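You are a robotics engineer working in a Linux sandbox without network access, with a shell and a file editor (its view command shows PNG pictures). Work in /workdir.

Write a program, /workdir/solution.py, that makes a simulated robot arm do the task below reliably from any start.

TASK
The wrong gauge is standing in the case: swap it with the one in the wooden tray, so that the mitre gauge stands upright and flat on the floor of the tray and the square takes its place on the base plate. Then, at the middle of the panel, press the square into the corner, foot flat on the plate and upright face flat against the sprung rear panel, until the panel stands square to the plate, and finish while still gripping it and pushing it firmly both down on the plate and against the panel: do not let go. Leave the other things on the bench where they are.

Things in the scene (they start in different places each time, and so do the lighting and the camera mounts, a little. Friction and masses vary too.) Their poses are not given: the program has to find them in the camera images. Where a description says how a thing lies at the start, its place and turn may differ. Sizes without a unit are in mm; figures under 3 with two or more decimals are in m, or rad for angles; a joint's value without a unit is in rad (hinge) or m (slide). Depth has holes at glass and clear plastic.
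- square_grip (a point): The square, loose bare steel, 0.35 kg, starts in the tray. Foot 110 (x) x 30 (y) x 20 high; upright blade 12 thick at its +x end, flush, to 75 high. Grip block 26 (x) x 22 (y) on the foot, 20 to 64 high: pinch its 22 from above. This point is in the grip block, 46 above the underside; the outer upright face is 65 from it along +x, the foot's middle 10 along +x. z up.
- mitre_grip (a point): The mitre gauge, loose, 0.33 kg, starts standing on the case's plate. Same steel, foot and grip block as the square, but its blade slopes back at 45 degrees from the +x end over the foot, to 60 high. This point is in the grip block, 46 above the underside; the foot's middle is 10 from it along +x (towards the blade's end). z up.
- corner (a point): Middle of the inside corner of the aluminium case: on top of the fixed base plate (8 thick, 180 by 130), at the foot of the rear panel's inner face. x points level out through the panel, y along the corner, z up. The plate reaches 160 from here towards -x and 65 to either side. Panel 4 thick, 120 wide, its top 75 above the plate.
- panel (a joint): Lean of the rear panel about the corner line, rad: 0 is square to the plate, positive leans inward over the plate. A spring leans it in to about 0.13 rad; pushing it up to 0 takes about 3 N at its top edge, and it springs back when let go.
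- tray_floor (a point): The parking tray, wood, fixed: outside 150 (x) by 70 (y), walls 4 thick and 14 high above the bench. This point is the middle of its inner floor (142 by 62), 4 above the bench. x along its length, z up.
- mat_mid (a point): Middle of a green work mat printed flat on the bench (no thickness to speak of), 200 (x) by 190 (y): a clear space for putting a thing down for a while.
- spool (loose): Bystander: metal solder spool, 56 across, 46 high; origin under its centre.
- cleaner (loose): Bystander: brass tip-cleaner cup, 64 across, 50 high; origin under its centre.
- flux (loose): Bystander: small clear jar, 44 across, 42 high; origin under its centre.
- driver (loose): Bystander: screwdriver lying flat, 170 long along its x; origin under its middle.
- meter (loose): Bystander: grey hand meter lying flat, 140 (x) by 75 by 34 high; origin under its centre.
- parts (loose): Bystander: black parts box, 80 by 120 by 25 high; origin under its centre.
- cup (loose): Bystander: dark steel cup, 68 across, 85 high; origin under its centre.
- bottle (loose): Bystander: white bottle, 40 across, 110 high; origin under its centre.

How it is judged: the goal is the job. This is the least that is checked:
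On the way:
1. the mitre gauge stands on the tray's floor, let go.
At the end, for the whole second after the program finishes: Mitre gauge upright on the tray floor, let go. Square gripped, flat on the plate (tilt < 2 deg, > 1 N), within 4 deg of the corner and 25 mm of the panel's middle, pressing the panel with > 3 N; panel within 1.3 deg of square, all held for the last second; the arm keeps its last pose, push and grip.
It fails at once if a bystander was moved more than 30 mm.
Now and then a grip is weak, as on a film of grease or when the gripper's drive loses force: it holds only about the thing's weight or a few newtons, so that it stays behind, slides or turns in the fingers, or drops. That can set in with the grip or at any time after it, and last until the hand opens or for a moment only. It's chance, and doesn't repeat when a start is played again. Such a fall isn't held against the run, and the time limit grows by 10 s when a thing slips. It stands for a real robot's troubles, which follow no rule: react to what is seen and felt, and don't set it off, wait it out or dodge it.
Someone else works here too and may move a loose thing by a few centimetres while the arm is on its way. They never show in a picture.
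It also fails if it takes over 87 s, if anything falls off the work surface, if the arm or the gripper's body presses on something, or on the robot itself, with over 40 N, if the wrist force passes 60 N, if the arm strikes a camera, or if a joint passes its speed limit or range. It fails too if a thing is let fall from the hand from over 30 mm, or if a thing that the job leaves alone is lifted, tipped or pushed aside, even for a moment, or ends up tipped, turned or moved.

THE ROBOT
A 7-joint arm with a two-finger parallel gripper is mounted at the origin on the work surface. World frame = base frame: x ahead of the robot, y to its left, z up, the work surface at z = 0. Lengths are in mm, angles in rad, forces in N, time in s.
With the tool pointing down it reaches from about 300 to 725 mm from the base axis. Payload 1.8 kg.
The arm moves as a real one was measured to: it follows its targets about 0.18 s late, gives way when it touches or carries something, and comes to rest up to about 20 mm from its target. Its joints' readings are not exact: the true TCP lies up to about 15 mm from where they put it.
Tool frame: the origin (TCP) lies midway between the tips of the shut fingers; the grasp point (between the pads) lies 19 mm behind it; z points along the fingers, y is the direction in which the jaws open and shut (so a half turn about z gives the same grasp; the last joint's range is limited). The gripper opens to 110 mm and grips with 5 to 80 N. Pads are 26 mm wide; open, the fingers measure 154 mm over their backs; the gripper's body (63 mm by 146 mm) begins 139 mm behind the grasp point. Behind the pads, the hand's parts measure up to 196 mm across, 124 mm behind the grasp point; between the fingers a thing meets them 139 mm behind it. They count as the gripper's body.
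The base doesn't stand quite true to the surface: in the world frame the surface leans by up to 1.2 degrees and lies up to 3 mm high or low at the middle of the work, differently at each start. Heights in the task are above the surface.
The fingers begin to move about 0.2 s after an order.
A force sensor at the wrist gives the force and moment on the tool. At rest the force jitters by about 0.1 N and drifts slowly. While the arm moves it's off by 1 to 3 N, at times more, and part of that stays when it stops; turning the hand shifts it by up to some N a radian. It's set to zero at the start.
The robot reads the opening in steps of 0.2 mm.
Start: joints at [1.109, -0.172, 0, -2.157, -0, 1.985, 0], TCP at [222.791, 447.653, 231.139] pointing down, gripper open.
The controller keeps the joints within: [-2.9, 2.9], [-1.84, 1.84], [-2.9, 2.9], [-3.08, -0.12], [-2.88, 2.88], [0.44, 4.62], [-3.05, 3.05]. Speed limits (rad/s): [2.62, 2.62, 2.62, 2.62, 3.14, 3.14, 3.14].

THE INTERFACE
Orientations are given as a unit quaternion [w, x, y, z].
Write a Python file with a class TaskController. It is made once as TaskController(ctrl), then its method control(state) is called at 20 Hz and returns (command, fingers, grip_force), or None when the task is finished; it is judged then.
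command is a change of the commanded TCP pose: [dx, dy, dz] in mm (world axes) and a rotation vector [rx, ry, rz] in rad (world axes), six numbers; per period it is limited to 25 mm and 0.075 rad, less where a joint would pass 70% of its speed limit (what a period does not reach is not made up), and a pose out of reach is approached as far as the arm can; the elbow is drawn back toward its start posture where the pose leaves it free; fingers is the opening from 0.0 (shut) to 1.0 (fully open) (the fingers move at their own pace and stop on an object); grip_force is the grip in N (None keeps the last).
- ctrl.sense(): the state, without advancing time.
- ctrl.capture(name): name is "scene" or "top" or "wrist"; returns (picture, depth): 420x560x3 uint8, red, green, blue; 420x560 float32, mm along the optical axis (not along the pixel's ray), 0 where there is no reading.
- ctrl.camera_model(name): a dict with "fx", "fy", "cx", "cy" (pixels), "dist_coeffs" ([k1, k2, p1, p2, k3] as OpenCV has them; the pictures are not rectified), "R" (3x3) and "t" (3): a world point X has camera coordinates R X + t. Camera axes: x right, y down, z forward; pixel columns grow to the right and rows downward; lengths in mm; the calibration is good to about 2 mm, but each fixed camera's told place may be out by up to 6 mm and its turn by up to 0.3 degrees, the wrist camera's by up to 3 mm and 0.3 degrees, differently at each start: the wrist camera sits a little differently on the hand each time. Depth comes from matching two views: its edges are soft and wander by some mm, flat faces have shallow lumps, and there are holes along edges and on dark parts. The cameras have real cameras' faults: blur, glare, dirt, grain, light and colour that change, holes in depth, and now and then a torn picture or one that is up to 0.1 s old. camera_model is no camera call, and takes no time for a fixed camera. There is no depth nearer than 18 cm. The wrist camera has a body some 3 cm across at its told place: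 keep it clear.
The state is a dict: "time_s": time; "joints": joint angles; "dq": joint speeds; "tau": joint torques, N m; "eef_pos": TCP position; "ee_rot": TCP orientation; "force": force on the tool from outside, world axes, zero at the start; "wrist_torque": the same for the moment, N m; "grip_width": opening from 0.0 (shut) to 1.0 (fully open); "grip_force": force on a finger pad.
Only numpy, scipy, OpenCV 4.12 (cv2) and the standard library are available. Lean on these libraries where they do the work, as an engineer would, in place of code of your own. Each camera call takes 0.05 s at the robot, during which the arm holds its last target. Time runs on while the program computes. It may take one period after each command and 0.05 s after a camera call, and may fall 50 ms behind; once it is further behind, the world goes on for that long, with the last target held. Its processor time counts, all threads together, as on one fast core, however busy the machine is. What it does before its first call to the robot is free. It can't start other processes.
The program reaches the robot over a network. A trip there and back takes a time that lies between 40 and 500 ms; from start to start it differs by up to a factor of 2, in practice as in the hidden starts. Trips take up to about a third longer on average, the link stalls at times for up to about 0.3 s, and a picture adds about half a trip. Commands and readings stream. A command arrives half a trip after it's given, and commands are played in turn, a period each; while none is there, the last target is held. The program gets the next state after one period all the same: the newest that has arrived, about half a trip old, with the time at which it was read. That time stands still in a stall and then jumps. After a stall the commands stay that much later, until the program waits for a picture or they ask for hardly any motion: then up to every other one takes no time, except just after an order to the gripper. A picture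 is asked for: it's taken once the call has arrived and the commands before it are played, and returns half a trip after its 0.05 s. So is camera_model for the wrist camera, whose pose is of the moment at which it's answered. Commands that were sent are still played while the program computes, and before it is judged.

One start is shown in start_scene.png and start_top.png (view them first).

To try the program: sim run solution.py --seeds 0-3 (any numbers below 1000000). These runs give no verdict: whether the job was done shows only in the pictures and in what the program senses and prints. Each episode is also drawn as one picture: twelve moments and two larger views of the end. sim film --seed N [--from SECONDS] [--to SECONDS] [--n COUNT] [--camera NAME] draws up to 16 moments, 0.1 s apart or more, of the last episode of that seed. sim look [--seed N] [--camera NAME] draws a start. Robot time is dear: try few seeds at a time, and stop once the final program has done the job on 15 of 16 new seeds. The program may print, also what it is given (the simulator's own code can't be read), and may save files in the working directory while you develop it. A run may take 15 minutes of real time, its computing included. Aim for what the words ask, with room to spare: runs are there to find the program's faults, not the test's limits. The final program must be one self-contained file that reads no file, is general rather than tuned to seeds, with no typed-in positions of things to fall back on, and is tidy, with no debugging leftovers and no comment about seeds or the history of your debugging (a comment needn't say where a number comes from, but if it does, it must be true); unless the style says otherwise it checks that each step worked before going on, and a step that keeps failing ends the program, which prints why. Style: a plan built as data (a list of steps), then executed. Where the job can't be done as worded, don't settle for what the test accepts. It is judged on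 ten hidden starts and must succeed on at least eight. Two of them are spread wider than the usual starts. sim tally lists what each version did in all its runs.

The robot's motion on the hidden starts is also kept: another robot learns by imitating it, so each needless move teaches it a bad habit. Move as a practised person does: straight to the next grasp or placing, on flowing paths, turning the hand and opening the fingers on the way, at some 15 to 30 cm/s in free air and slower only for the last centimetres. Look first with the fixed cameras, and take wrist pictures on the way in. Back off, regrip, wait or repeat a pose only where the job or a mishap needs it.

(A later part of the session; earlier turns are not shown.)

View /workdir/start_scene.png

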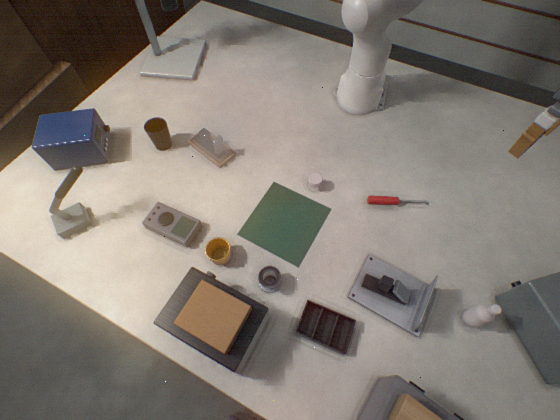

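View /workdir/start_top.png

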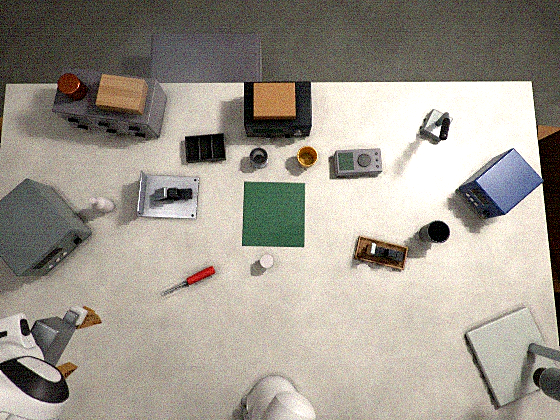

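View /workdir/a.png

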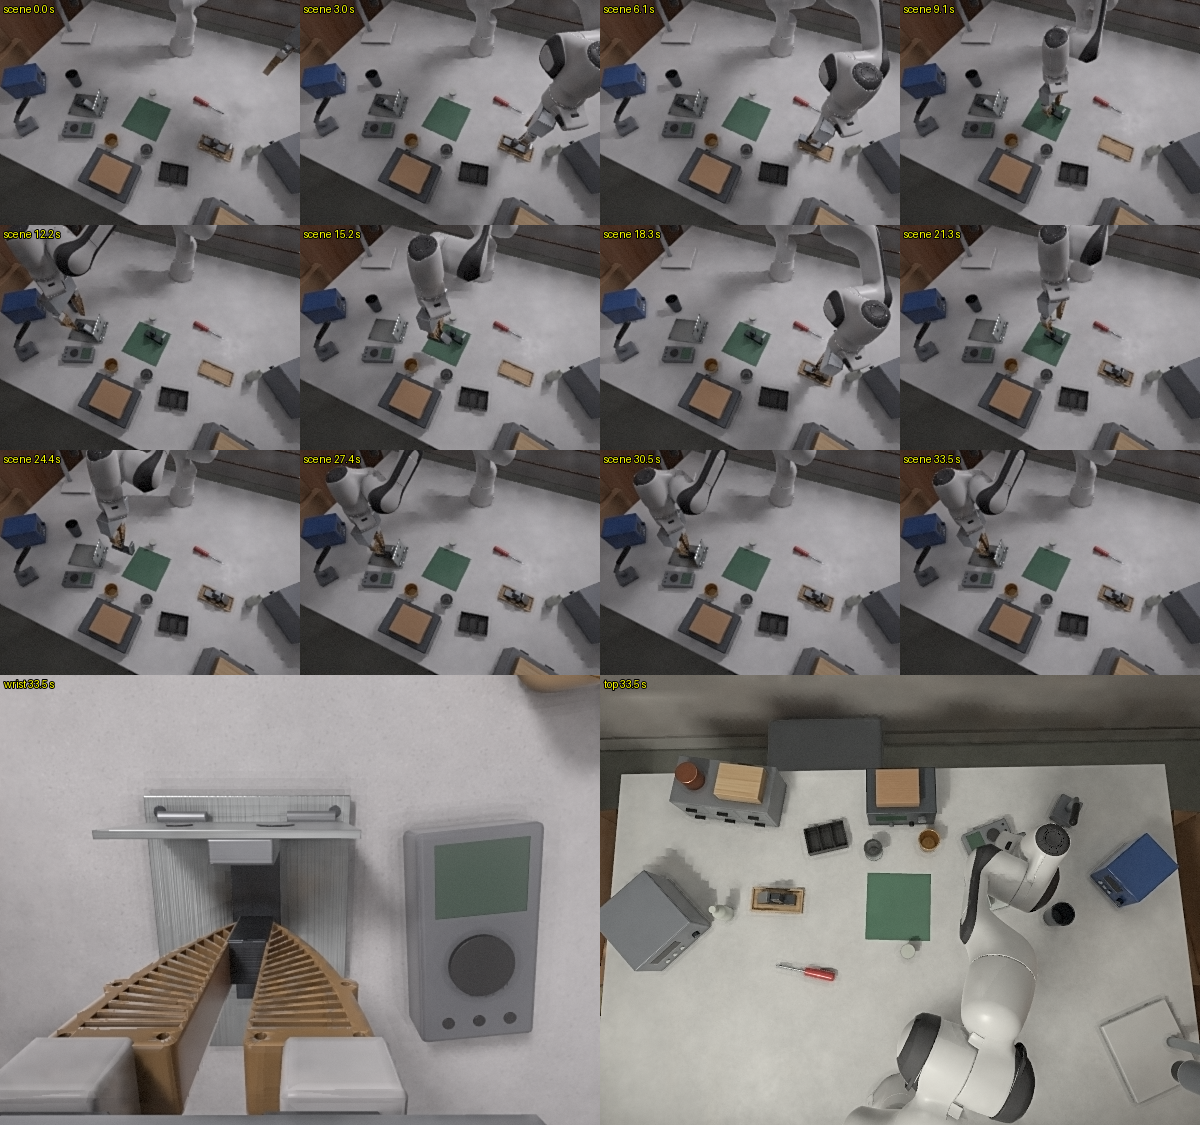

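```bash
cd /workdir; cat > end.py <<'E'
import pickle,sys
from solution import *
np.set_printoptions(precision=1,suppress=True,linewidth=200)
T=[]
for sd in sys.argv[1:]:
    D=pickle.load(open(f'data/run{sd}.pkl','rb'));K,dist=D['cam']
    cam=Camera(dict(fx=K[0,0],fy=K[1,1],cx=K[0,2],cy=K[1,2],dist_coeffs=dist,R=np.eye(3),t=np.zeros(3)))
    t,im,d,pose,bench,held,ih,poses,w=D['pics'][-1]
    v=View(cam,pose,im,d,2);hand=pose@inv(D['mount']);case=laid_on(v.bench,poses['case'],0)
    sq=hand@ih;up=[PLATE,Box(HINGE@PANEL.pose,PANEL.half)]
    case,a0=v.fit(up,case,MOVE_XY_YAW,[(SHAPES['square'],sq)])
    sq,a=v.fit(SHAPES['square'],sq,MOVE_IN_JAWS,[(up,case)],softness=(4,3,2,2,2,2,2))
    pn,a2=v.fit([PANEL],case@HINGE,[4],[([PLATE],case),(SHAPES['square'],sq)],softness=(3,2,2,2,2,2))
    L=inv(case@HINGE)@sq
    print(sd,'face',apply(L,(65,0,0)),'rot',np.degrees(to_coords(L)[3:5]),round(np.degrees(yaw_of(L)),1),'inhand',np.degrees(np.arcsin(-(inv(hand)@sq)[2,0])).round(1),'lean',-np.degrees(to_coords(inv(case)@pn)[4]).round(1),round(a0,2),round(a,2),round(a2,2))
    o=cv2.resize((255*(im[...,::-1]/max(1,np.percentile(im,98))).clip(0,1)**.7).astype(np.uint8),None,fx=3,fy=3,interpolation=2)
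    for P,col in ((apply(case@HINGE,[(0,-60,75),(0,60,75),(4,60,75),(4,-60,75)]),(0,0,255)),(apply(case,[(20,-65,8),(20,65,8),(-160,65,8),(-160,-65,8)]),(0,255,0)),(apply(sq,[(53,-15,75),(53,15,75),(65,15,75),(65,-15,75)]),(255,0,0))):
        for p in cam.project(apply(inv(pose),P)): cv2.circle(o,tuple((p*3+1).round().astype(int).tolist()),3,col,-1)
    h=cv2.applyColorMap(np.clip((d-170)*2.5,0,255).astype(np.uint8),cv2.COLORMAP_TURBO);h[d==0]=0
    T.append(np.hstack([o[250:750,150:1150],cv2.resize(h,None,fx=3,fy=3,interpolation=0)[250:750,150:1150]]))
cv2.imwrite('a.png',np.vstack(T[:4]))
E
python3 end.py 1 2
```

View /workdir/a.png

```text
1 face [ 0.3 -6.5  0.1] rot [-0.5 -0.2] -0.2 inhand -1.0 lean 0.0 0.95 0.98 1.0
2 face [ 0.7 -3.2  0.2] rot [ 0.3 -0.4] -0.7 inhand -1.3 lean 0.0 0.95 1.0 1.0
```

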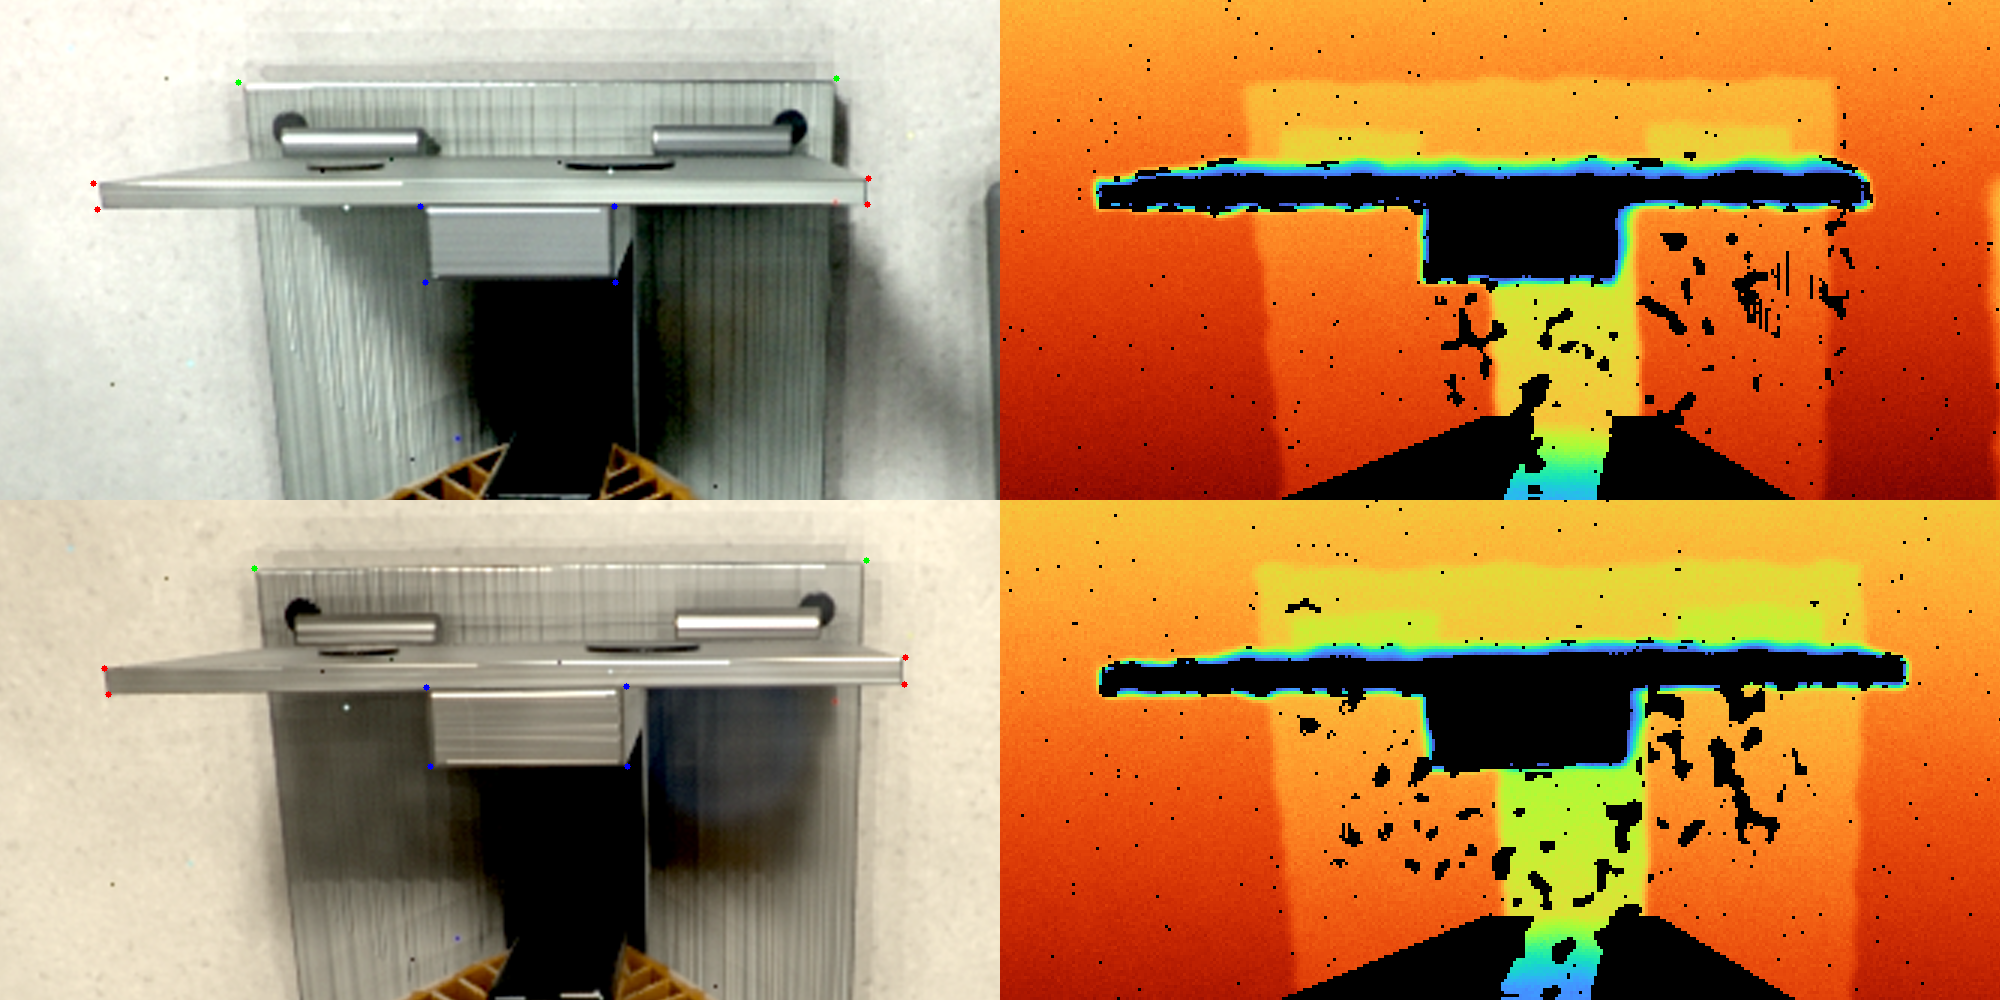

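```bash
cd /workdir; python3 - <<'E'
s=open('solution.py').read()
def rep(a,b,n=1):
    global s
    assert s.count(a)==n,(a,s.count(a)); s=s.replace(a,b)
def between(a,b,new):
    global s
    i=s.index(a);j=s.index(b,i);s=s[:i]+new+s[j:]
rep('''    "case": [PLATE, Box(HINGE @ frame(rotvec=(0, -PANEL_LEAN, 0)) @ PANEL.pose, PANEL.half)],
}
''','''    "case": [PLATE, Box(HINGE @ frame(rotvec=(0, -PANEL_LEAN, 0)) @ PANEL.pose, PANEL.half)],
}
GAUGES, FIXTURES = ("square", "mitre"), ("tray", "case")
''')
rep("MOVE_XY_YAW, MOVE_ALL, MOVE_IN_JAWS = [0, 1, 5], [0, 1, 2, 3, 4, 5], [0, 1, 2, 4]","MOVE_ON_BENCH, MOVE_FREELY, MOVE_IN_JAWS, MOVE_ON_HINGE = [0, 1, 5], [0, 1, 2, 3, 4, 5], [0, 1, 2, 4], [4]")
rep('''def find_mat(views):''','''def clutter_in(heights):
    """A height map with the bench itself, specks and the arm overhead set to zero."""
    heights = np.nan_to_num(heights)
    solid = ((heights > 10) & (heights < 140)).astype(np.uint8)
    return heights * cv2.morphologyEx(solid, cv2.MORPH_OPEN, np.ones((3, 3)))


def find_mat(views):''')
between('class Arm:','# A step that fails','''class Arm:
    """Streams targets to the robot, adding an offset that makes up for the arm's sag and friction."""

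    def __init__(self, state):
        self.forces, self.trail, self.sent = deque(maxlen=6), deque(maxlen=4), deque(maxlen=20)
        self.read(state)
        self.target, self.offset, self.velocity = self.coords.copy(), np.zeros(6), np.zeros(6)
        self.commanded, self.lift_boost = self.pose, 0.0
        self.opening = STROKE
        self.corrected = np.ones(6)     # which coordinates the offset is being learnt for
        self.watch = None               # a check made after every period

    def read(self, state):
        self.time, self.width = state["time_s"], state["grip_width"] * STROKE
        self.pad_force = state["grip_force"]
        turn = Rotation.from_quat(np.roll(state["ee_rot"], -1)).as_rotvec()
        self.pose = frame(state["eef_pos"], turn) @ TOOL_FLIP
        self.coords = to_coords(self.pose)
        self.fresh = not self.trail or self.time > self.trail[-1][0]
        if self.fresh:
            self.trail.append((self.time, self.coords))
            self.forces.append(np.array(state["force"]))

    def force(self, samples=2):
        return np.mean(list(self.forces)[-samples:], axis=0)

    def motion(self):
        """The hand's measured velocity in mm/s."""
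        (then, before), (now, after) = self.trail[0], self.trail[-1]
        return (after - before)[:3] / max(now - then, PERIOD)

    def pose_before(self, seconds):
        return to_pose(interpolate(self.time - seconds, *zip(*self.trail)))

    def _update_offset(self):
        """Learn from how far the hand is from the delayed command that it matches best."""
        if not self.fresh or len(self.sent) < 8:
            return
        errors = interpolate(self.time - LAGS, *zip(*self.sent)) - self.coords - self.offset
        error = errors[np.linalg.norm(errors * COORD_MM, axis=1).argmin()]
        trust = 1 / (1 + (np.linalg.norm(self.motion()) / 100) ** 2)
        self.offset += 0.3 * trust * self.corrected * np.clip(error, -8 / COORD_MM, 8 / COORD_MM)
        self.offset = np.clip(self.offset, -OFFSET_LIMIT, OFFSET_LIMIT)

    def step(self, target):
        """Send one period's command."""
        self._update_offset()
        self.velocity, self.target = (target - self.target) / PERIOD, np.array(target)
        self.sent.append((self.time, self.target + self.offset))
        # Friction makes the arm late on the way up, so rising targets get a head start.
        self.lift_boost += 0.5 * (9 * np.clip(self.velocity[2] / 60 - 0.5, 0, 1) - self.lift_boost)
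        pose = to_pose(raised(self.target + self.offset, self.lift_boost))
        turn = cv2.Rodrigues(pose[:3, :3] @ self.commanded[:3, :3].T)[0].ravel()
        command = np.r_[pose[:3, 3] - self.commanded[:3, 3], turn]
        self.commanded = pose
        yield command, self.opening / STROKE, GRIP_FORCE
        if self.watch:
            self.watch()

    def follow(self, waypoints, speed, end_speed=0.0, rounding=8, slow_length=0):
        for coords in timed_path([self.target, *waypoints], speed, end_speed, rounding, slow_length):
            yield from self.step(coords)

    def glide(self, velocity, seconds, until=lambda: False):
        """Move the target at a steady velocity; returns whether the condition came true in time."""
        for _ in range(int(round(seconds / PERIOD))):
            if until():
                return True
            yield from self.step(self.target + np.r_[velocity, 0, 0, 0] * PERIOD)
        return until()

    def hold(self, seconds, until=lambda: False):
        return (yield from self.glide(np.zeros(3), seconds, until))

    def brake(self):
        while np.linalg.norm(self.velocity * COORD_MM) > 50:
            yield from self.step(self.target + 0.55 * self.velocity * PERIOD)


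# ---------------------------------------------------------------- the job

OPENING = 76.0
GRASP = frame((0, 0, 32))           # the hand in a gauge's axes: fingertips well clear of the foot
PAD_CENTRE = frame((0, 0, 19))
HALF_TURN = flat_frame(0, 0, np.pi)
CLEARANCE = 28.0                    # height kept above things that are passed over
STAND_OFF = 24.0                    # the square comes down this far from the corner, clear of the leaning panel
PUSH = np.array([13.0, 0, -13.0])   # the final push, in the case's axes
PICTURE_AGE = 0.06
GOOD_FIT = 0.75


class Job:
    """What is known of the bench, and the actions that the plan's steps are made of."""

    def __init__(self, ctrl, finders):
        self.ctrl, self.finders = ctrl, finders
        self.arm = Arm(ctrl.sense())
        self.cameras = {name: Camera(ctrl.camera_model(name)) for name in ("top", "scene", "wrist")}
        self.mount = inv(self.arm.pose) @ self.cameras["wrist"].pose
        self.poses, self.sightings = {}, {name: [] for name in FIXTURES}
        self.bench = self.mat = self.clutter = self.spot = None
        self.held = self.in_hand = None     # the gripped gauge's name, and its pose in the hand's frame
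        self.free_force = None              # the wrist's reading with the gauge hanging free
        self.contact = None                 # the hand's coordinates and offset as the gauge touched down

    # -- looking

    def wrist_view(self):
        picture, depth = self.ctrl.capture("wrist")
        self.arm.read(self.ctrl.sense())
        camera, hand = self.cameras["wrist"], self.arm.pose_before(PICTURE_AGE)
        depth = hide_hand(depth, camera, self.mount, max(self.arm.width, BLOCK_WIDTH))
        view = View(camera, hand @ self.mount, picture, depth, stride=2)
        # The joints misread the hand's tilt, which shifts whatever is seen far below the fingers.
        drop = (inv(view.bench) @ hand)[2, 3] - GRASP[2, 3]
        shift = frame((view.bench[:3, 2] - self.bench[:3, 2]) * drop)
        view.pose, view.bench = shift @ view.pose, shift @ view.bench
        return view

    def hand_in(self, view):
        return view.pose @ inv(self.mount)

    def around(self, view, name):
        """The other known things nearby, as a background for fitting the named one."""
        others = []
        for other, pose in self.poses.items():
            if other == self.held:
                pose = self.hand_in(view) @ self.in_hand
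            elif other in FIXTURES:
                pose = laid_on(view.bench, pose, 0)
            if other != name and np.linalg.norm((pose - view.pose)[:2, 3]) < 280:
                others.append((SHAPES[other], pose))
        return others

    def sight_gauge(self, view, name):
        """Find a free gauge in a wrist view, first where it should be; returns whether it was found."""
        guess, others = self.poses[name], self.around(view, name)
        for radius, spread, count in ((60, 0.6, 1), (130, np.pi, 3)):
            found = self.finders[name].search([view], cells_near(guess, radius), count, yaw_of(guess), spread)
            fits = [view.fit(SHAPES[name], pose @ frame((0, 0, 4)), MOVE_FREELY, others)
                    for score, pose in found if score > 0.25]
            pose, agreement = max(fits, key=lambda fit: fit[1], default=(guess, 0))
            if agreement > GOOD_FIT:
                flat = tilt_of(inv(view.bench) @ pose) < 0.05
                self.poses[name] = laid_on(view.bench, pose) if flat else pose
                return True
        return False

    def sight_fixture(self, view, name):
        """Refine the tray's or the case's pose, as the median of its sightings in wrist views."""
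        seen, pose = self.sightings[name], self.poses[name]
        if not seen:
            pose = self.finders[name].search([view], cells_near(pose, 45), 1, yaw_of(pose), 0.4)[0][1]
        pose, agreement = view.fit(SHAPES[name], laid_on(view.bench, pose, 0), MOVE_ON_BENCH,
                                   self.around(view, name), stride=2)
        if agreement > GOOD_FIT:
            known_yaw = yaw_of(self.poses[name])
            seen.append((*pose[:2, 3], known_yaw + wrap(yaw_of(pose) - known_yaw)))
        if seen:
            self.poses[name] = flat_frame(*np.median(seen, axis=0), pose[2, 3])
        self.poses[name] = laid_on(view.bench, self.poses[name], 0)

    def sight_held(self, view, others):
        """Measure how the gauge sits between the fingers; returns whether it was seen there."""
        hand, best = self.hand_in(view), (self.in_hand, 0.0)
        for sink, turn in ((0, 0), (10, 0), (0, 0.2), (10, 0.3), (20, 0.15), (5, 0.5), (20, 0.55), (0, -0.25)):
            slip = PAD_CENTRE @ frame((0, 0, -sink), (0, turn, 0)) @ inv(PAD_CENTRE)
            start = slip @ self.in_hand if self.in_hand[0, 0] > 0 else HALF_TURN @ slip @ HALF_TURN @ self.in_hand
            pose, agreement = view.fit(SHAPES[self.held], hand @ start, MOVE_IN_JAWS, others,
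                                       softness=(6, 4, 3, 2, 2, 2, 2, 2))
            best = max(best, (inv(hand) @ pose, agreement), key=lambda fit: fit[1])
            if agreement > 0.9:
                break
        if best[1] > GOOD_FIT:
            self.in_hand = best[0]
        return best[1] > GOOD_FIT

    def sight_spot(self, view):
        """Level the parking spot by a wrist view, and choose it anew if something has come near it."""
        load = self.hand_in(view) @ self.in_hand
        clutter = clutter_in(view.heights) * ~(self.fixture_cells(22) | cells_in(load, (-65, 85), 32))
        if clutter[cells_in(self.spot, (-60, 80), 45)].any():
            self.clutter = np.maximum(self.clutter, clutter)
            self.spot = self.parking_spot()
        self.spot = laid_on(view.bench, self.spot, 0)

    def fixture_under(self, pose):
        for name, x_range, half_width in (("tray", (-80, 80), 40), ("case", (-185, 20), 80)):
            x, y, _ = (inv(self.poses[name]) @ pose)[:3, 3]
            if x_range[0] < x < x_range[1] and abs(y) < half_width:
                return name
        return None

    def fixture_cells(self, margin):
        return (cells_in(self.poses["case"], (-160 - margin, 20 + margin), 65 + margin)
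                | cells_in(self.poses["tray"], (-75 - margin, 75 + margin), 35 + margin))

    # -- planning

    def obstacles(self):
        """Points (x, y, height above the bench) on everything that a path has to clear."""
        heights = cv2.dilate(self.clutter, np.ones((7, 7)))
        for name in self.poses.keys() - {self.held}:
            for part in SHAPES[name]:
                outline = apply(self.poses[name], corners([part]))[:, 1::-1] - (GRID_Y.min(), GRID_X.min())
                covered = cv2.fillConvexPoly(np.zeros(heights.shape, np.uint8),
                                             cv2.convexHull(np.rint(outline / CELL).astype(np.int32)), 1)
                top = corners([part])[:, 2].max() + (PLATE_TOP if name in GAUGES else 0)
                heights = np.maximum(heights, covered * top)
        return np.c_[GRID_X[heights > 0], GRID_Y[heights > 0], heights[heights > 0]]

    def route(self, goal):
        """Waypoints of the lowest arch that takes the hand and its load over everything on the way."""
        start, lead = self.arm.target, []
        low, high = np.array([-30, -70, 0]), np.array([30, 70, 0])
        if self.held:
            load = apply(self.in_hand, corners(SHAPES[self.held]))
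            low, high = load.min(0) - (10, 25, 0), load.max(0) + (10, 25, 0)
            low[2] = min(apply(frame(rotvec=(*pose[3:5], 0)) @ flat_frame(0, 0, pose[5]), load)[:, 2].min()
                         for pose in (start, goal))
            x, y, z = apply(inv(self.poses["case"]) @ to_pose(start), load).T
            if np.abs(y).min() < 65 and z.min() < 70 and -18 < x.max() < 10:
                # Draw it out from under the leaning panel before lifting.
                start = start + np.r_[self.poses["case"][:3, :3] @ (-18 - x.max(), 0, 8), 0, 0, 0]
                lead = [start]
        span = np.linalg.norm(((goal - start) * COORD_MM)[[0, 1, 3, 4, 5]])
        shares = np.linspace(0, 1, int(span / 8) + 2)
        line = start + shares[:, None] * (goal - start)
        points = self.obstacles()
        dx, dy = points[:, 0] - line[:, :1], points[:, 1] - line[:, 1:2]
        cos, sin = np.cos(line[:, 5:]), np.sin(line[:, 5:])
        along, across = cos * dx + sin * dy, cos * dy - sin * dx
        under = (along > low[0]) & (along < high[0]) & (across > low[1]) & (across < high[1])
        ground = apply(self.bench, line[:, :3] * (1, 1, 0))[:, 2] - low[2]
        line[:, 2] = ground + (under * points[:, 2]).max(axis=1) + CLEARANCE
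        line[0, 2] = max(line[0, 2], start[2], ground[0] + 52)
        line[-1, 2] = max(line[-1, 2], goal[2] + 18)
        hull = ConvexHull(np.c_[np.r_[shares, 0, 1], np.r_[line[:, 2], -1e3, -1e3]]).vertices
        return [*lead, *line[np.sort(hull[hull < len(shares)])], goal]

    def parking_spot(self):
        """A pose on the mat with room for the square and the fingers, clear of the mitre gauge's way."""
        yaw = yaw_of(self.poses["square"])
        rows, columns = np.nonzero(self.mat)

        def least_distance(cells, offsets):
            shifts = np.rint(apply(flat_frame(0, 0, yaw), offsets)[:, :2] / CELL).astype(int)
            distances = np.pad(distance_to(cells), 20)
            return np.min([distances[rows + 20 + i, columns + 20 + j] for i, j in shifts], axis=0)

        foot = [(x, y, 0) for x in (-45, -15, 10, 35, 65) for y in (-15, 15)]
        room = least_distance((self.clutter > 0) | self.fixture_cells(0), foot + [(0, -40, 0), (0, 40, 0)])
        places = np.c_[GRID_X[self.mat], GRID_Y[self.mat]]
        start, end = self.poses["mitre"][:2, 3], self.poses["tray"][:2, 3]
        normal = np.array([start[1] - end[1], end[0] - start[0]]) / np.linalg.norm(end - start)
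        merit = (6 * np.minimum(room, 40) + 4 * np.minimum(least_distance(~self.mat, foot), 16)
                 + 1.5 * np.minimum(np.abs((places - start) @ normal), 80)
                 - 0.5 * np.linalg.norm(places - places.mean(0), axis=1))
        if room[merit.argmax()] < 10:
            raise StepFailed("there is no room on the mat")
        return self.bench @ flat_frame(*places[merit.argmax()], yaw)

    def destination(self, place):
        """The pose that a gauge is to take at the named place."""
        if place == "case":
            return self.poses["case"] @ frame((-FACE_X - STAND_OFF, 0, PLATE_TOP))
        middle = self.spot @ frame((FOOT_MID_X, 0, 0)) if place == "mat" else \\
            self.poses["tray"] @ frame((0, 0, TRAY_FLOOR))
        return min((middle @ turn @ frame((-FOOT_MID_X, 0, 0)) for turn in (np.eye(4), HALF_TURN)),
                   key=lambda pose: self.turning_cost(pose @ inv(self.in_hand)))

    def turning_cost(self, hand):
        return abs(to_coords(hand)[5] - self.arm.target[5]) + 10 * (abs(last_joint(hand)) > LAST_JOINT_RANGE)

    def grasp_for(self, name, place):
        """Of the two equal grasps, the one that needs least turning and suits the last joint throughout."""
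        def cost(grasp):
            later = last_joint(self.destination(place) @ grasp) if place == "case" else 0
            return self.turning_cost(self.poses[name] @ grasp) + 10 * (abs(later) > LAST_JOINT_RANGE)
        return min((GRASP, GRASP @ HALF_TURN), key=cost)

    # -- moving and feeling

    def watch(self, force_limit):
        """From now on, fail if the gauge leaves the fingers or the hand meets more than this force."""
        reference = self.arm.force(4)

        def check():
            if self.held and self.arm.width < BLOCK_WIDTH - 8:
                name, self.held = self.held, None
                self.poses[name] = laid_on(self.bench, self.arm.pose_before(0.15) @ self.in_hand, 0)
                raise StepFailed(f"the {name} slipped out of the fingers")
            if np.linalg.norm(self.arm.force() - reference) > force_limit:
                raise StepFailed("the hand ran into something")
        self.arm.watch = check

    def travel(self, goal):
        """Go to a pose over whatever is in the way, and take a wrist view while sinking through it."""
        arm = self.arm
        yield from arm.follow(self.route(goal), CRUISE, CREEP, rounding=18)
        yield from arm.glide((0, 0, -CREEP), 0.45,
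                             lambda: np.linalg.norm(arm.motion()[:2]) < 30 and arm.motion()[2] > -90)
        return self.wrist_view()

    def push(self):
        """The force that the hand puts on its surroundings, in the case's axes."""
        return (self.free_force - self.arm.force()) @ self.poses["case"][:3, :3]

    def press_with(self, force, until):
        """Steer the target towards this push; returns whether the condition came true in time."""
        for _ in range(int(5 / PERIOD)):
            shortfall = force - self.push()
            if until(shortfall):
                return True
            velocity = self.poses["case"][:3, :3] @ np.clip(2.8 * shortfall, -30, 30) * self.arm.fresh
            # The wrist yields to a sideways push, so it is turned against it in step.
            self.arm.offset[3:5] += 0.002 * PERIOD * np.array([velocity[1], -velocity[0]])
            yield from self.arm.glide(velocity, PERIOD)
        return False

    def let_go(self):
        """Open the fingers while taking the push off the gauge."""
        arm = self.arm
        self.poses[self.held] = arm.pose @ self.in_hand
        self.held, self.contact, arm.watch, arm.opening = None, None, None, OPENING
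        yield from arm.glide((0, 0, TOUCH), 0.25)
        yield from arm.hold(0.6, lambda: arm.width > BLOCK_WIDTH + 2)
        arm.corrected[:] = 1

    # -- the plan's actions

    def survey(self):
        """Find the case, both gauges, the mat and the clutter with the fixed cameras."""
        views = [View(self.cameras[name], self.cameras[name].pose, *self.ctrl.capture(name))
                 for name in ("top", "scene")]
        self.bench = frame(np.mean([view.bench[:3, 3] for view in views], axis=0),
                           np.mean([to_coords(view.bench)[3:] * (1, 1, 0) for view in views], axis=0))
        radius = np.hypot(GRID_X, GRID_Y)
        reach = (radius > 280) & (radius < 800) & (GRID_X > 240) & (GRID_X < 760) & (np.abs(GRID_Y) < 560)

        def find(name, allowed):
            score, pose = self.finders[name].search(views, allowed)[0]
            if score < 0.4:
                raise StepFailed(f"the {name} was not found")
            self.poses[name] = laid_on(self.bench, pose, 0)
            return pose

        case = find("case", reach)
        find("mitre", cells_in(case, (-185, -40), 80))
        square = find("square", reach & ~cells_in(case, (-190, 50), 90))
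        self.poses["tray"] = laid_on(self.bench, square @ frame((FOOT_MID_X, 0, 0)), 0)
        self.mat = find_mat(views)
        self.clutter = clutter_in(np.fmin(views[0].heights, views[1].heights)) * ~self.fixture_cells(22)
        self.spot = self.parking_spot()
        yield from ()

    def approach(self, name, place):
        """Come in above a gauge and find it there; if it is hidden or far off, look again."""
        self.arm.opening = OPENING
        self.watch(14)
        vantages = [(0, 0, 100), (-80, 0, 135), (-40, 60, 150)]
        vantage = vantages.pop(0)
        for _ in range(5):
            hand = laid_on(self.bench, self.poses[name], 0) @ self.grasp_for(name, place)
            view = yield from self.travel(to_coords(hand @ frame(vantage)))
            if self.sight_gauge(view, name):
                away = to_coords(self.poses[name] @ self.grasp_for(name, place)) - self.arm.target
                if np.linalg.norm(away[:2]) < 60 and abs(away[5]) < 0.7:
                    return view
                vantage = (0, 0, 100)
            elif vantages:
                vantage = vantages.pop(0)
            else:
                break
        raise StepFailed(f"the {name} is not to be seen standing where it was")

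    def pick(self, name, place):
        """Grasp a gauge by its grip block, in the way that suits the place it is to go to."""
        arm = self.arm
        view = yield from self.approach(name, place)
        grasp, fixture = self.grasp_for(name, place), self.fixture_under(self.poses[name])
        goal = to_coords(self.poses[name] @ grasp)
        above = to_coords(self.poses[name] @ frame((0, 0, 55)) @ grasp)
        self.watch(9)
        yield from arm.follow([above, goal], APPROACH, rounding=12, slow_length=14)
        yield from arm.hold(0.9, lambda: np.abs((arm.coords - goal)[:3] + 0.15 * arm.motion()).max() < 3)
        arm.watch, arm.opening = None, 0.0
        yield from arm.hold(0.15)
        if fixture:
            self.sight_fixture(view, fixture)
        arm.corrected[:] = 0
        yield from arm.hold(1.2, lambda: arm.width < BLOCK_WIDTH + 1)
        arm.corrected[:] = 1
        view = self.wrist_view()
        if not BLOCK_WIDTH - 6 < arm.width < BLOCK_WIDTH + 2:
            raise StepFailed(f"the fingers did not close on the {name}'s grip block")
        self.held = name
        self.in_hand = flat_frame(0, 0, -yaw_of(grasp))
        self.in_hand[:3, 3] = (inv(arm.pose) @ self.poses[name])[:3, 3] * (1, 0, 1)
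        if not self.sight_held(view, self.around(view, name)) or abs(self.in_hand[0, 3]) > 10:
            self.held = None
            raise StepFailed(f"the {name} is not seated between the fingers")
        if fixture:
            self.sight_fixture(view, fixture)

    def set_down(self, name, place):
        """Carry the held gauge to a place and stand it there, still gripped."""
        arm = self.arm
        self.watch(16)
        view = yield from self.travel(raised(to_coords(self.destination(place) @ inv(self.in_hand)), 42))
        seen = self.sight_held(view, self.around(view, name))
        if place == "mat":
            self.sight_spot(view)
        else:
            self.sight_fixture(view, place)
        goal = to_coords(self.destination(place) @ inv(self.in_hand))
        height, hanging = arm.target[2] - goal[2], np.median([force[2] for force in arm.forces])
        self.watch(12)
        # A gauge that could not be seen may hang lower than thought, so it is felt down from higher up.
        margin = 6 if seen else 25
        yield from arm.follow([raised(goal, max(height - 8, margin + 12)), raised(goal, margin)], APPROACH, TOUCH)
        arm.corrected[2] = 0
        yield from arm.glide((0, 0, -TOUCH), 0.25)
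        self.free_force, free_offset = np.r_[arm.force(4)[:2], hanging], arm.offset.copy()
        touched = yield from arm.glide((0, 0, -TOUCH), (margin + 22) / TOUCH,
                                       lambda: arm.force(3)[2] - hanging > 2.2 and arm.motion()[2] > -15)
        if seen and arm.coords[2] - goal[2] > 7:
            raise StepFailed(f"the {name} came down on top of something")
        arm.corrected[:2] = 0
        self.contact = (arm.coords, free_offset)
        if not touched:
            raise StepFailed(f"the {name} was not felt to touch down")

    def release(self, name, place):
        """Open the fingers and see that the gauge stands where it should."""
        yield from self.let_go()
        view = self.wrist_view()
        if not self.sight_gauge(view, name):
            raise StepFailed(f"the {name} is not to be seen after letting go")
        standing = inv(view.bench) @ self.poses[name]
        if tilt_of(standing) > 0.05 or standing[2, 3] > TRAY_FLOOR + 4:
            raise StepFailed(f"the {name} does not stand flat")
        if place == "tray":
            foot = apply(inv(self.poses["tray"]) @ self.poses[name], corners([FOOT]))
            if (np.abs(foot[:, :2]) > (74, 34)).any():
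                raise StepFailed(f"the {name} is not inside the tray")

    def press(self):
        """Slide the square into the corner, then build up the push on the panel and on the plate."""
        arm, case = self.arm, self.poses["case"]
        if tilt_of(self.in_hand) > 0.1 or abs(self.in_hand[0, 3]) > 10 or self.in_hand[2, 3] < -44:
            raise StepFailed("the square has shifted in the fingers")
        self.watch(30)
        usual_checks = arm.watch

        def gap():
            return -apply(inv(case) @ arm.pose @ self.in_hand, (FACE_X, 0, 0))[0]

        def check():
            usual_checks()
            if gap() < -7 or (arm.coords - self.contact[0])[:3] @ case[:3, 2] < -6:
                raise StepFailed("the fingers slid on the square")

        def in_corner(shortfall):
            return shortfall[0] < 4 and gap() < 6 and np.linalg.norm(arm.motion()) < 4

        arm.watch = check
        yield from arm.glide(SLIDE * case[:3, 0], (gap() + 8) / SLIDE, lambda: self.push()[0] > 9)
        # The push down stays light until the corner is reached, or the plate's friction would take the rest.
        if not (yield from self.press_with(PUSH * (1, 1, 0.45), in_corner)):
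            raise StepFailed("the square did not reach the corner")
        if not (yield from self.press_with(PUSH, lambda shortfall: np.abs(shortfall).max() < 2.2)):
            raise StepFailed("the push did not build up")

    def confirm(self):
        """See that the square lies in the corner with the panel upright, and feel that the push holds."""
        view = self.wrist_view()
        case = laid_on(view.bench, self.poses["case"], 0)
        square = (SHAPES["square"], self.hand_in(view) @ self.in_hand)
        case, _ = view.fit([PLATE], case, MOVE_ON_BENCH, [square, ([PANEL], case @ HINGE)], stride=2)
        panel, _ = view.fit([PANEL], case @ HINGE, MOVE_ON_HINGE, [square, ([PLATE], case)])
        if not self.sight_held(view, [([PLATE], case), ([PANEL], panel)]):
            raise StepFailed("the square is not to be seen in the fingers")
        square = inv(case @ HINGE) @ self.hand_in(view) @ self.in_hand
        x, side, _ = apply(square, (FACE_X, 0, 0))
        turn, tilt, lean = np.degrees([yaw_of(square), tilt_of(square), -(inv(case) @ panel)[0, 2]])
        yield from self.arm.hold(0.15)
        forward, _, up = self.push()
        report = (f"square {-x:.1f} mm from the corner, {side:.1f} mm from the middle, turned {turn:.1f} deg, "
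                  f"tilted {tilt:.1f} deg, pushed {forward:.1f} N forward and {-up:.1f} N down; "
                  f"panel leans {lean:.1f} deg")
        if x < -3 or abs(side) > 18 or abs(turn) > 3.2 or tilt > 1.7 or abs(lean) > 1.3 or min(forward, -up) < 8:
            raise StepFailed(report)
        print(report)

    def recover(self):
        """After a failed step: stop, and let go of a gauge that is standing; one in the air stays gripped."""
        arm = self.arm
        arm.watch = None
        yield from arm.brake()
        if self.held and self.contact:
            touched, arm_offset = self.contact
            arm.target, arm.offset = arm.target + arm.offset - arm_offset, arm_offset
            arm.corrected[:] = 0
            yield from arm.follow([raised(touched, -4)], APPROACH / 2)
            yield from arm.hold(0.2)
            yield from self.let_go()
        self.contact, arm.corrected[:] = None, 1
        if not self.held:
            arm.opening = OPENING
            yield from arm.hold(0.2)


''')
between('# A step that fails','ATTEMPTS','''# After a failed step the plan goes back to the last pick, or to the last set_down if the gauge is still held.
Step = namedtuple("Step", "name action arguments")
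PLAN = [
    Step("survey the bench", Job.survey, ()),
    Step("take the square from the tray", Job.pick, ("square", "mat")),
    Step("stand the square on the mat", Job.set_down, ("square", "mat")),
    Step("leave the square on the mat", Job.release, ("square", "mat")),
    Step("take the mitre gauge from the case", Job.pick, ("mitre", "tray")),
    Step("stand the mitre gauge in the tray", Job.set_down, ("mitre", "tray")),
    Step("leave the mitre gauge in the tray", Job.release, ("mitre", "tray")),
    Step("take the square from the mat", Job.pick, ("square", "case")),
    Step("stand the square on the plate", Job.set_down, ("square", "case")),
    Step("press the square into the corner", Job.press, ()),
    Step("confirm the press", Job.confirm, ()),
]
''')
rep('''        names = [step.name for step in plan]
        failures = dict.fromkeys(names, 0)
''','''        failures = Counter()
''')
rep('''                index = names.index(step.retry)
''','''                resume = Job.set_down if self.job.held else Job.pick
                index = max((i for i in range(index + 1) if plan[i].action is resume), default=0)
''')
rep('from collections import deque','from collections import Counter, deque')
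rep('''STROKE = 110.0
''','''STROKE, GRIP_FORCE = 110.0, 50.0
LAST_JOINT_RANGE = 2.9
''')
rep('''COORD_MM = np.array([1, 1, 1, 250, 250, 250])
LAGS = np.linspace(0.26, 0.40, 8)
CRUISE, APPROACH, CREEP, TOUCH, ACCELERATION = 270.0, 140.0, 40.0, 22.0, 650.0
''','''COORD_MM = np.array([1, 1, 1, 250, 250, 250])       # path length per unit of each coordinate
OFFSET_LIMIT = np.array([35, 35, 35, 0.1, 0.1, 0.06])
LAGS = np.linspace(0.26, 0.40, 8)                   # from giving a command to reading its result, s
CRUISE, APPROACH, SLIDE, CREEP, TOUCH = 260.0, 140.0, 45.0, 40.0, 22.0      # speeds, mm/s
ACCELERATION = 650.0
''')
rep('''def timed_path(waypoints, speed, end_speed, rounding):
    """Coordinates for each period along the waypoints, with rounded corners and limited acceleration."""
''','''def interpolate(at, knots, rows):
    return np.array([np.interp(at, knots, column) for column in np.transpose(rows)]).T


def timed_path(waypoints, speed, end_speed, rounding, slow_length):
    """Coordinates for each period along the waypoints, with rounded corners and limited acceleration."""
''')
rep("path = np.array([np.interp(samples, along, column) for column in waypoints.T]).T","path = interpolate(samples, along, waypoints)")
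rep("return np.array([np.interp(ticks, times, column) for column in path.T]).T / COORD_MM","return interpolate(ticks, times, path) / COORD_MM")
rep('''    squared[[0, -1]] = 0''','''    squared[along > along[-1] - slow_length] = CREEP ** 2
    squared[[0, -1]] = 0''')
open('solution.py','w').write(s)
E
sed -i 's/MOVE_XY_YAW/MOVE_ON_BENCH/' end.py; ./go.sh 3-8
```

```text
seed 3: ran (77.29 s, 0.59 s of it while the program computed)
  peaks : {'wrist_N': 15.83, 'joint_speed': 0.26}
    31.4 s: 'confirm the press' failed: square 4.3 mm from the corner, -6.1 mm from the middle, turned -0.5 deg, tilted 0.7 deg, pushed 12.7 N forward and 11.3 N down; panel leans 3.9 deg
    42.4 s: 'confirm the press' failed: square 3.0 mm from the corner, -2.2 mm from the middle, turned -0.9 deg, tilted 0.7 deg, pushed 12.1 N forward and 12.1 N down; panel leans 4.1 deg
    52.3 s: 'press the square into the corner' failed: the fingers slid on the square
    63.1 s: 'confirm the press' failed: square 4.0 mm from the corner, -3.8 mm from the middle, turned -0.8 deg, tilted 0.6 deg, pushed 13.8 N forward and 12.7 N down; panel leans 4.0 deg
    75.9 s: 'confirm the press' failed: square 4.4 mm from the corner, -1.8 mm from the middle, turned -0.1 deg, tilted 1.7 deg, pushed 13.3 N forward and 11.7 N down; panel leans 3.4 deg
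    giving up: 'confirm the press' failed 4 times
seed 4: ran (77.23 s, 0.61 s of it while the program computed)
  peaks : {'wrist_N': 14.87, 'joint_speed': 0.35}
    27.7 s: 'press the square into the corner' failed: the fingers slid on the square
    34.9 s: 'press the square into the corner' failed: the square has shifted in the fingers
    44.4 s: 'confirm the press' failed: square 2.0 mm from the corner, -3.6 mm from the middle, turned -0.7 deg, tilted 0.7 deg, pushed 11.4 N forward and 11.3 N down; panel leans 3.3 deg
    55.2 s: 'confirm the press' failed: square 2.6 mm from the corner, 2.3 mm from the middle, turned -0.2 deg, tilted 0.5 deg, pushed 11.7 N forward and 11.4 N down; panel leans 3.8 deg
    65.5 s: 'confirm the press' failed: square 3.0 mm from the corner, -0.6 mm from the middle, turned -0.7 deg, tilted 0.1 deg, pushed 12.2 N forward and 11.3 N down; panel leans 3.6 deg
    75.9 s: 'confirm the press' failed: square 1.6 mm from the corner, -1.3 mm from the middle, turned -0.7 deg, tilted 0.4 deg, pushed 12.0 N forward and 11.5 N down; panel leans 2.0 deg
    giving up: 'confirm the press' failed 4 times
seed 5: ran (69.69 s, 0.67 s of it while the program computed)
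  peaks : {'wrist_N': 17.38, 'joint_speed': 0.25}
    15.0 s: 'stand the mitre gauge in the tray' failed: the mitre slipped out of the fingers
    33.9 s: 'confirm the press' failed: square 3.7 mm from the corner, -9.9 mm from the middle, turned -0.6 deg, tilted 0.7 deg, pushed 12.6 N forward and 11.9 N down; panel leans 3.5 deg
    46.4 s: 'confirm the press' failed: square 3.3 mm from the corner, -7.3 mm from the middle, turned -0.2 deg, tilted 0.3 deg, pushed 12.5 N forward and 12.0 N down; panel leans 3.7 deg
    57.2 s: 'confirm the press' failed: square 3.0 mm from the corner, -6.8 mm from the middle, turned -0.4 deg, tilted 0.5 deg, pushed 13.8 N forward and 14.0 N down; panel leans 3.0 deg
    68.3 s: 'confirm the press' failed: square 3.5 mm from the corner, -4.9 mm from the middle, turned -0.6 deg, tilted 0.4 deg, pushed 12.9 N forward and 11.8 N down; panel leans 3.7 deg
    giving up: 'confirm the press' failed 4 times
seed 6: ran (64.14 s, 0.57 s of it while the program computed)
  peaks : {'wrist_N': 16.17, 'joint_speed': 0.3}
    30.2 s: 'confirm the press' failed: square 4.0 mm from the corner, -3.4 mm from the middle, turned -1.2 deg, tilted 0.6 deg, pushed 12.3 N forward and 12.1 N down; panel leans 4.1 deg
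    40.5 s: 'confirm the press' failed: square 3.5 mm from the corner, -0.3 mm from the middle, turned -0.8 deg, tilted 0.1 deg, pushed 12.1 N forward and 11.4 N down; panel leans 4.3 deg
    52.7 s: 'confirm the press' failed: square 3.0 mm from the corner, -2.2 mm from the middle, turned -0.9 deg, tilted 0.6 deg, pushed 13.3 N forward and 12.2 N down; panel leans 3.0 deg
    62.8 s: 'confirm the press' failed: square 2.6 mm from the corner, 1.3 mm from the middle, turned -0.0 deg, tilted 0.1 deg, pushed 12.1 N forward and 11.5 N down; panel leans 2.9 deg
    giving up: 'confirm the press' failed 4 times
seed 7: ran (66.05 s, 0.53 s of it while the program computed)
  peaks : {'wrist_N': 15.52, 'joint_speed': 0.31}
    31.3 s: 'confirm the press' failed: square 3.5 mm from the corner, -8.7 mm from the middle, turned -0.8 deg, tilted 0.6 deg, pushed 13.3 N forward and 11.7 N down; panel leans 3.1 deg
    42.2 s: 'confirm the press' failed: square 4.7 mm from the corner, -3.0 mm from the middle, turned -0.8 deg, tilted 0.4 deg, pushed 13.1 N forward and 12.1 N down; panel leans 4.7 deg
    53.9 s: 'confirm the press' failed: square 3.3 mm from the corner, -6.2 mm from the middle, turned -1.2 deg, tilted 0.3 deg, pushed 12.4 N forward and 11.0 N down; panel leans 3.4 deg
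    64.7 s: 'confirm the press' failed: square 3.1 mm from the corner, -6.9 mm from the middle, turned -1.0 deg, tilted 0.1 deg, pushed 12.0 N forward and 13.2 N down; panel leans 3.3 deg
    giving up: 'confirm the press' failed 4 times
seed 8: ran (65.45 s, 0.66 s of it while the program computed)
  peaks : {'wrist_N': 15.97, 'joint_speed': 0.3}
    30.5 s: 'confirm the press' failed: square 2.7 mm from the corner, -2.0 mm from the middle, turned -1.1 deg, tilted 0.2 deg, pushed 12.7 N forward and 12.7 N down; panel leans 3.4 deg
    39.6 s: 'confirm the press' failed: square 3.6 mm from the corner, 0.5 mm from the middle, turned -0.7 deg, tilted 0.3 deg, pushed 11.9 N forward and 11.6 N down; panel leans 4.0 deg
    49.7 s: 'confirm the press' failed: square 3.4 mm from the corner, 1.0 mm from the middle, turned -0.2 deg, tilted 0.3 deg, pushed 12.5 N forward and 11.9 N down; panel leans 3.8 deg
    55.3 s: 'stand the square on the plate' failed: the square slipped out of the fingers
    64.1 s: 'confirm the press' failed: square 2.4 mm from the corner, -2.0 mm from the middle, turned -0.3 deg, tilted 0.2 deg, pushed 12.4 N forward and 12.4 N down; panel leans 2.8 deg
    giving up: 'confirm the press' failed 4 times
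6 run
```

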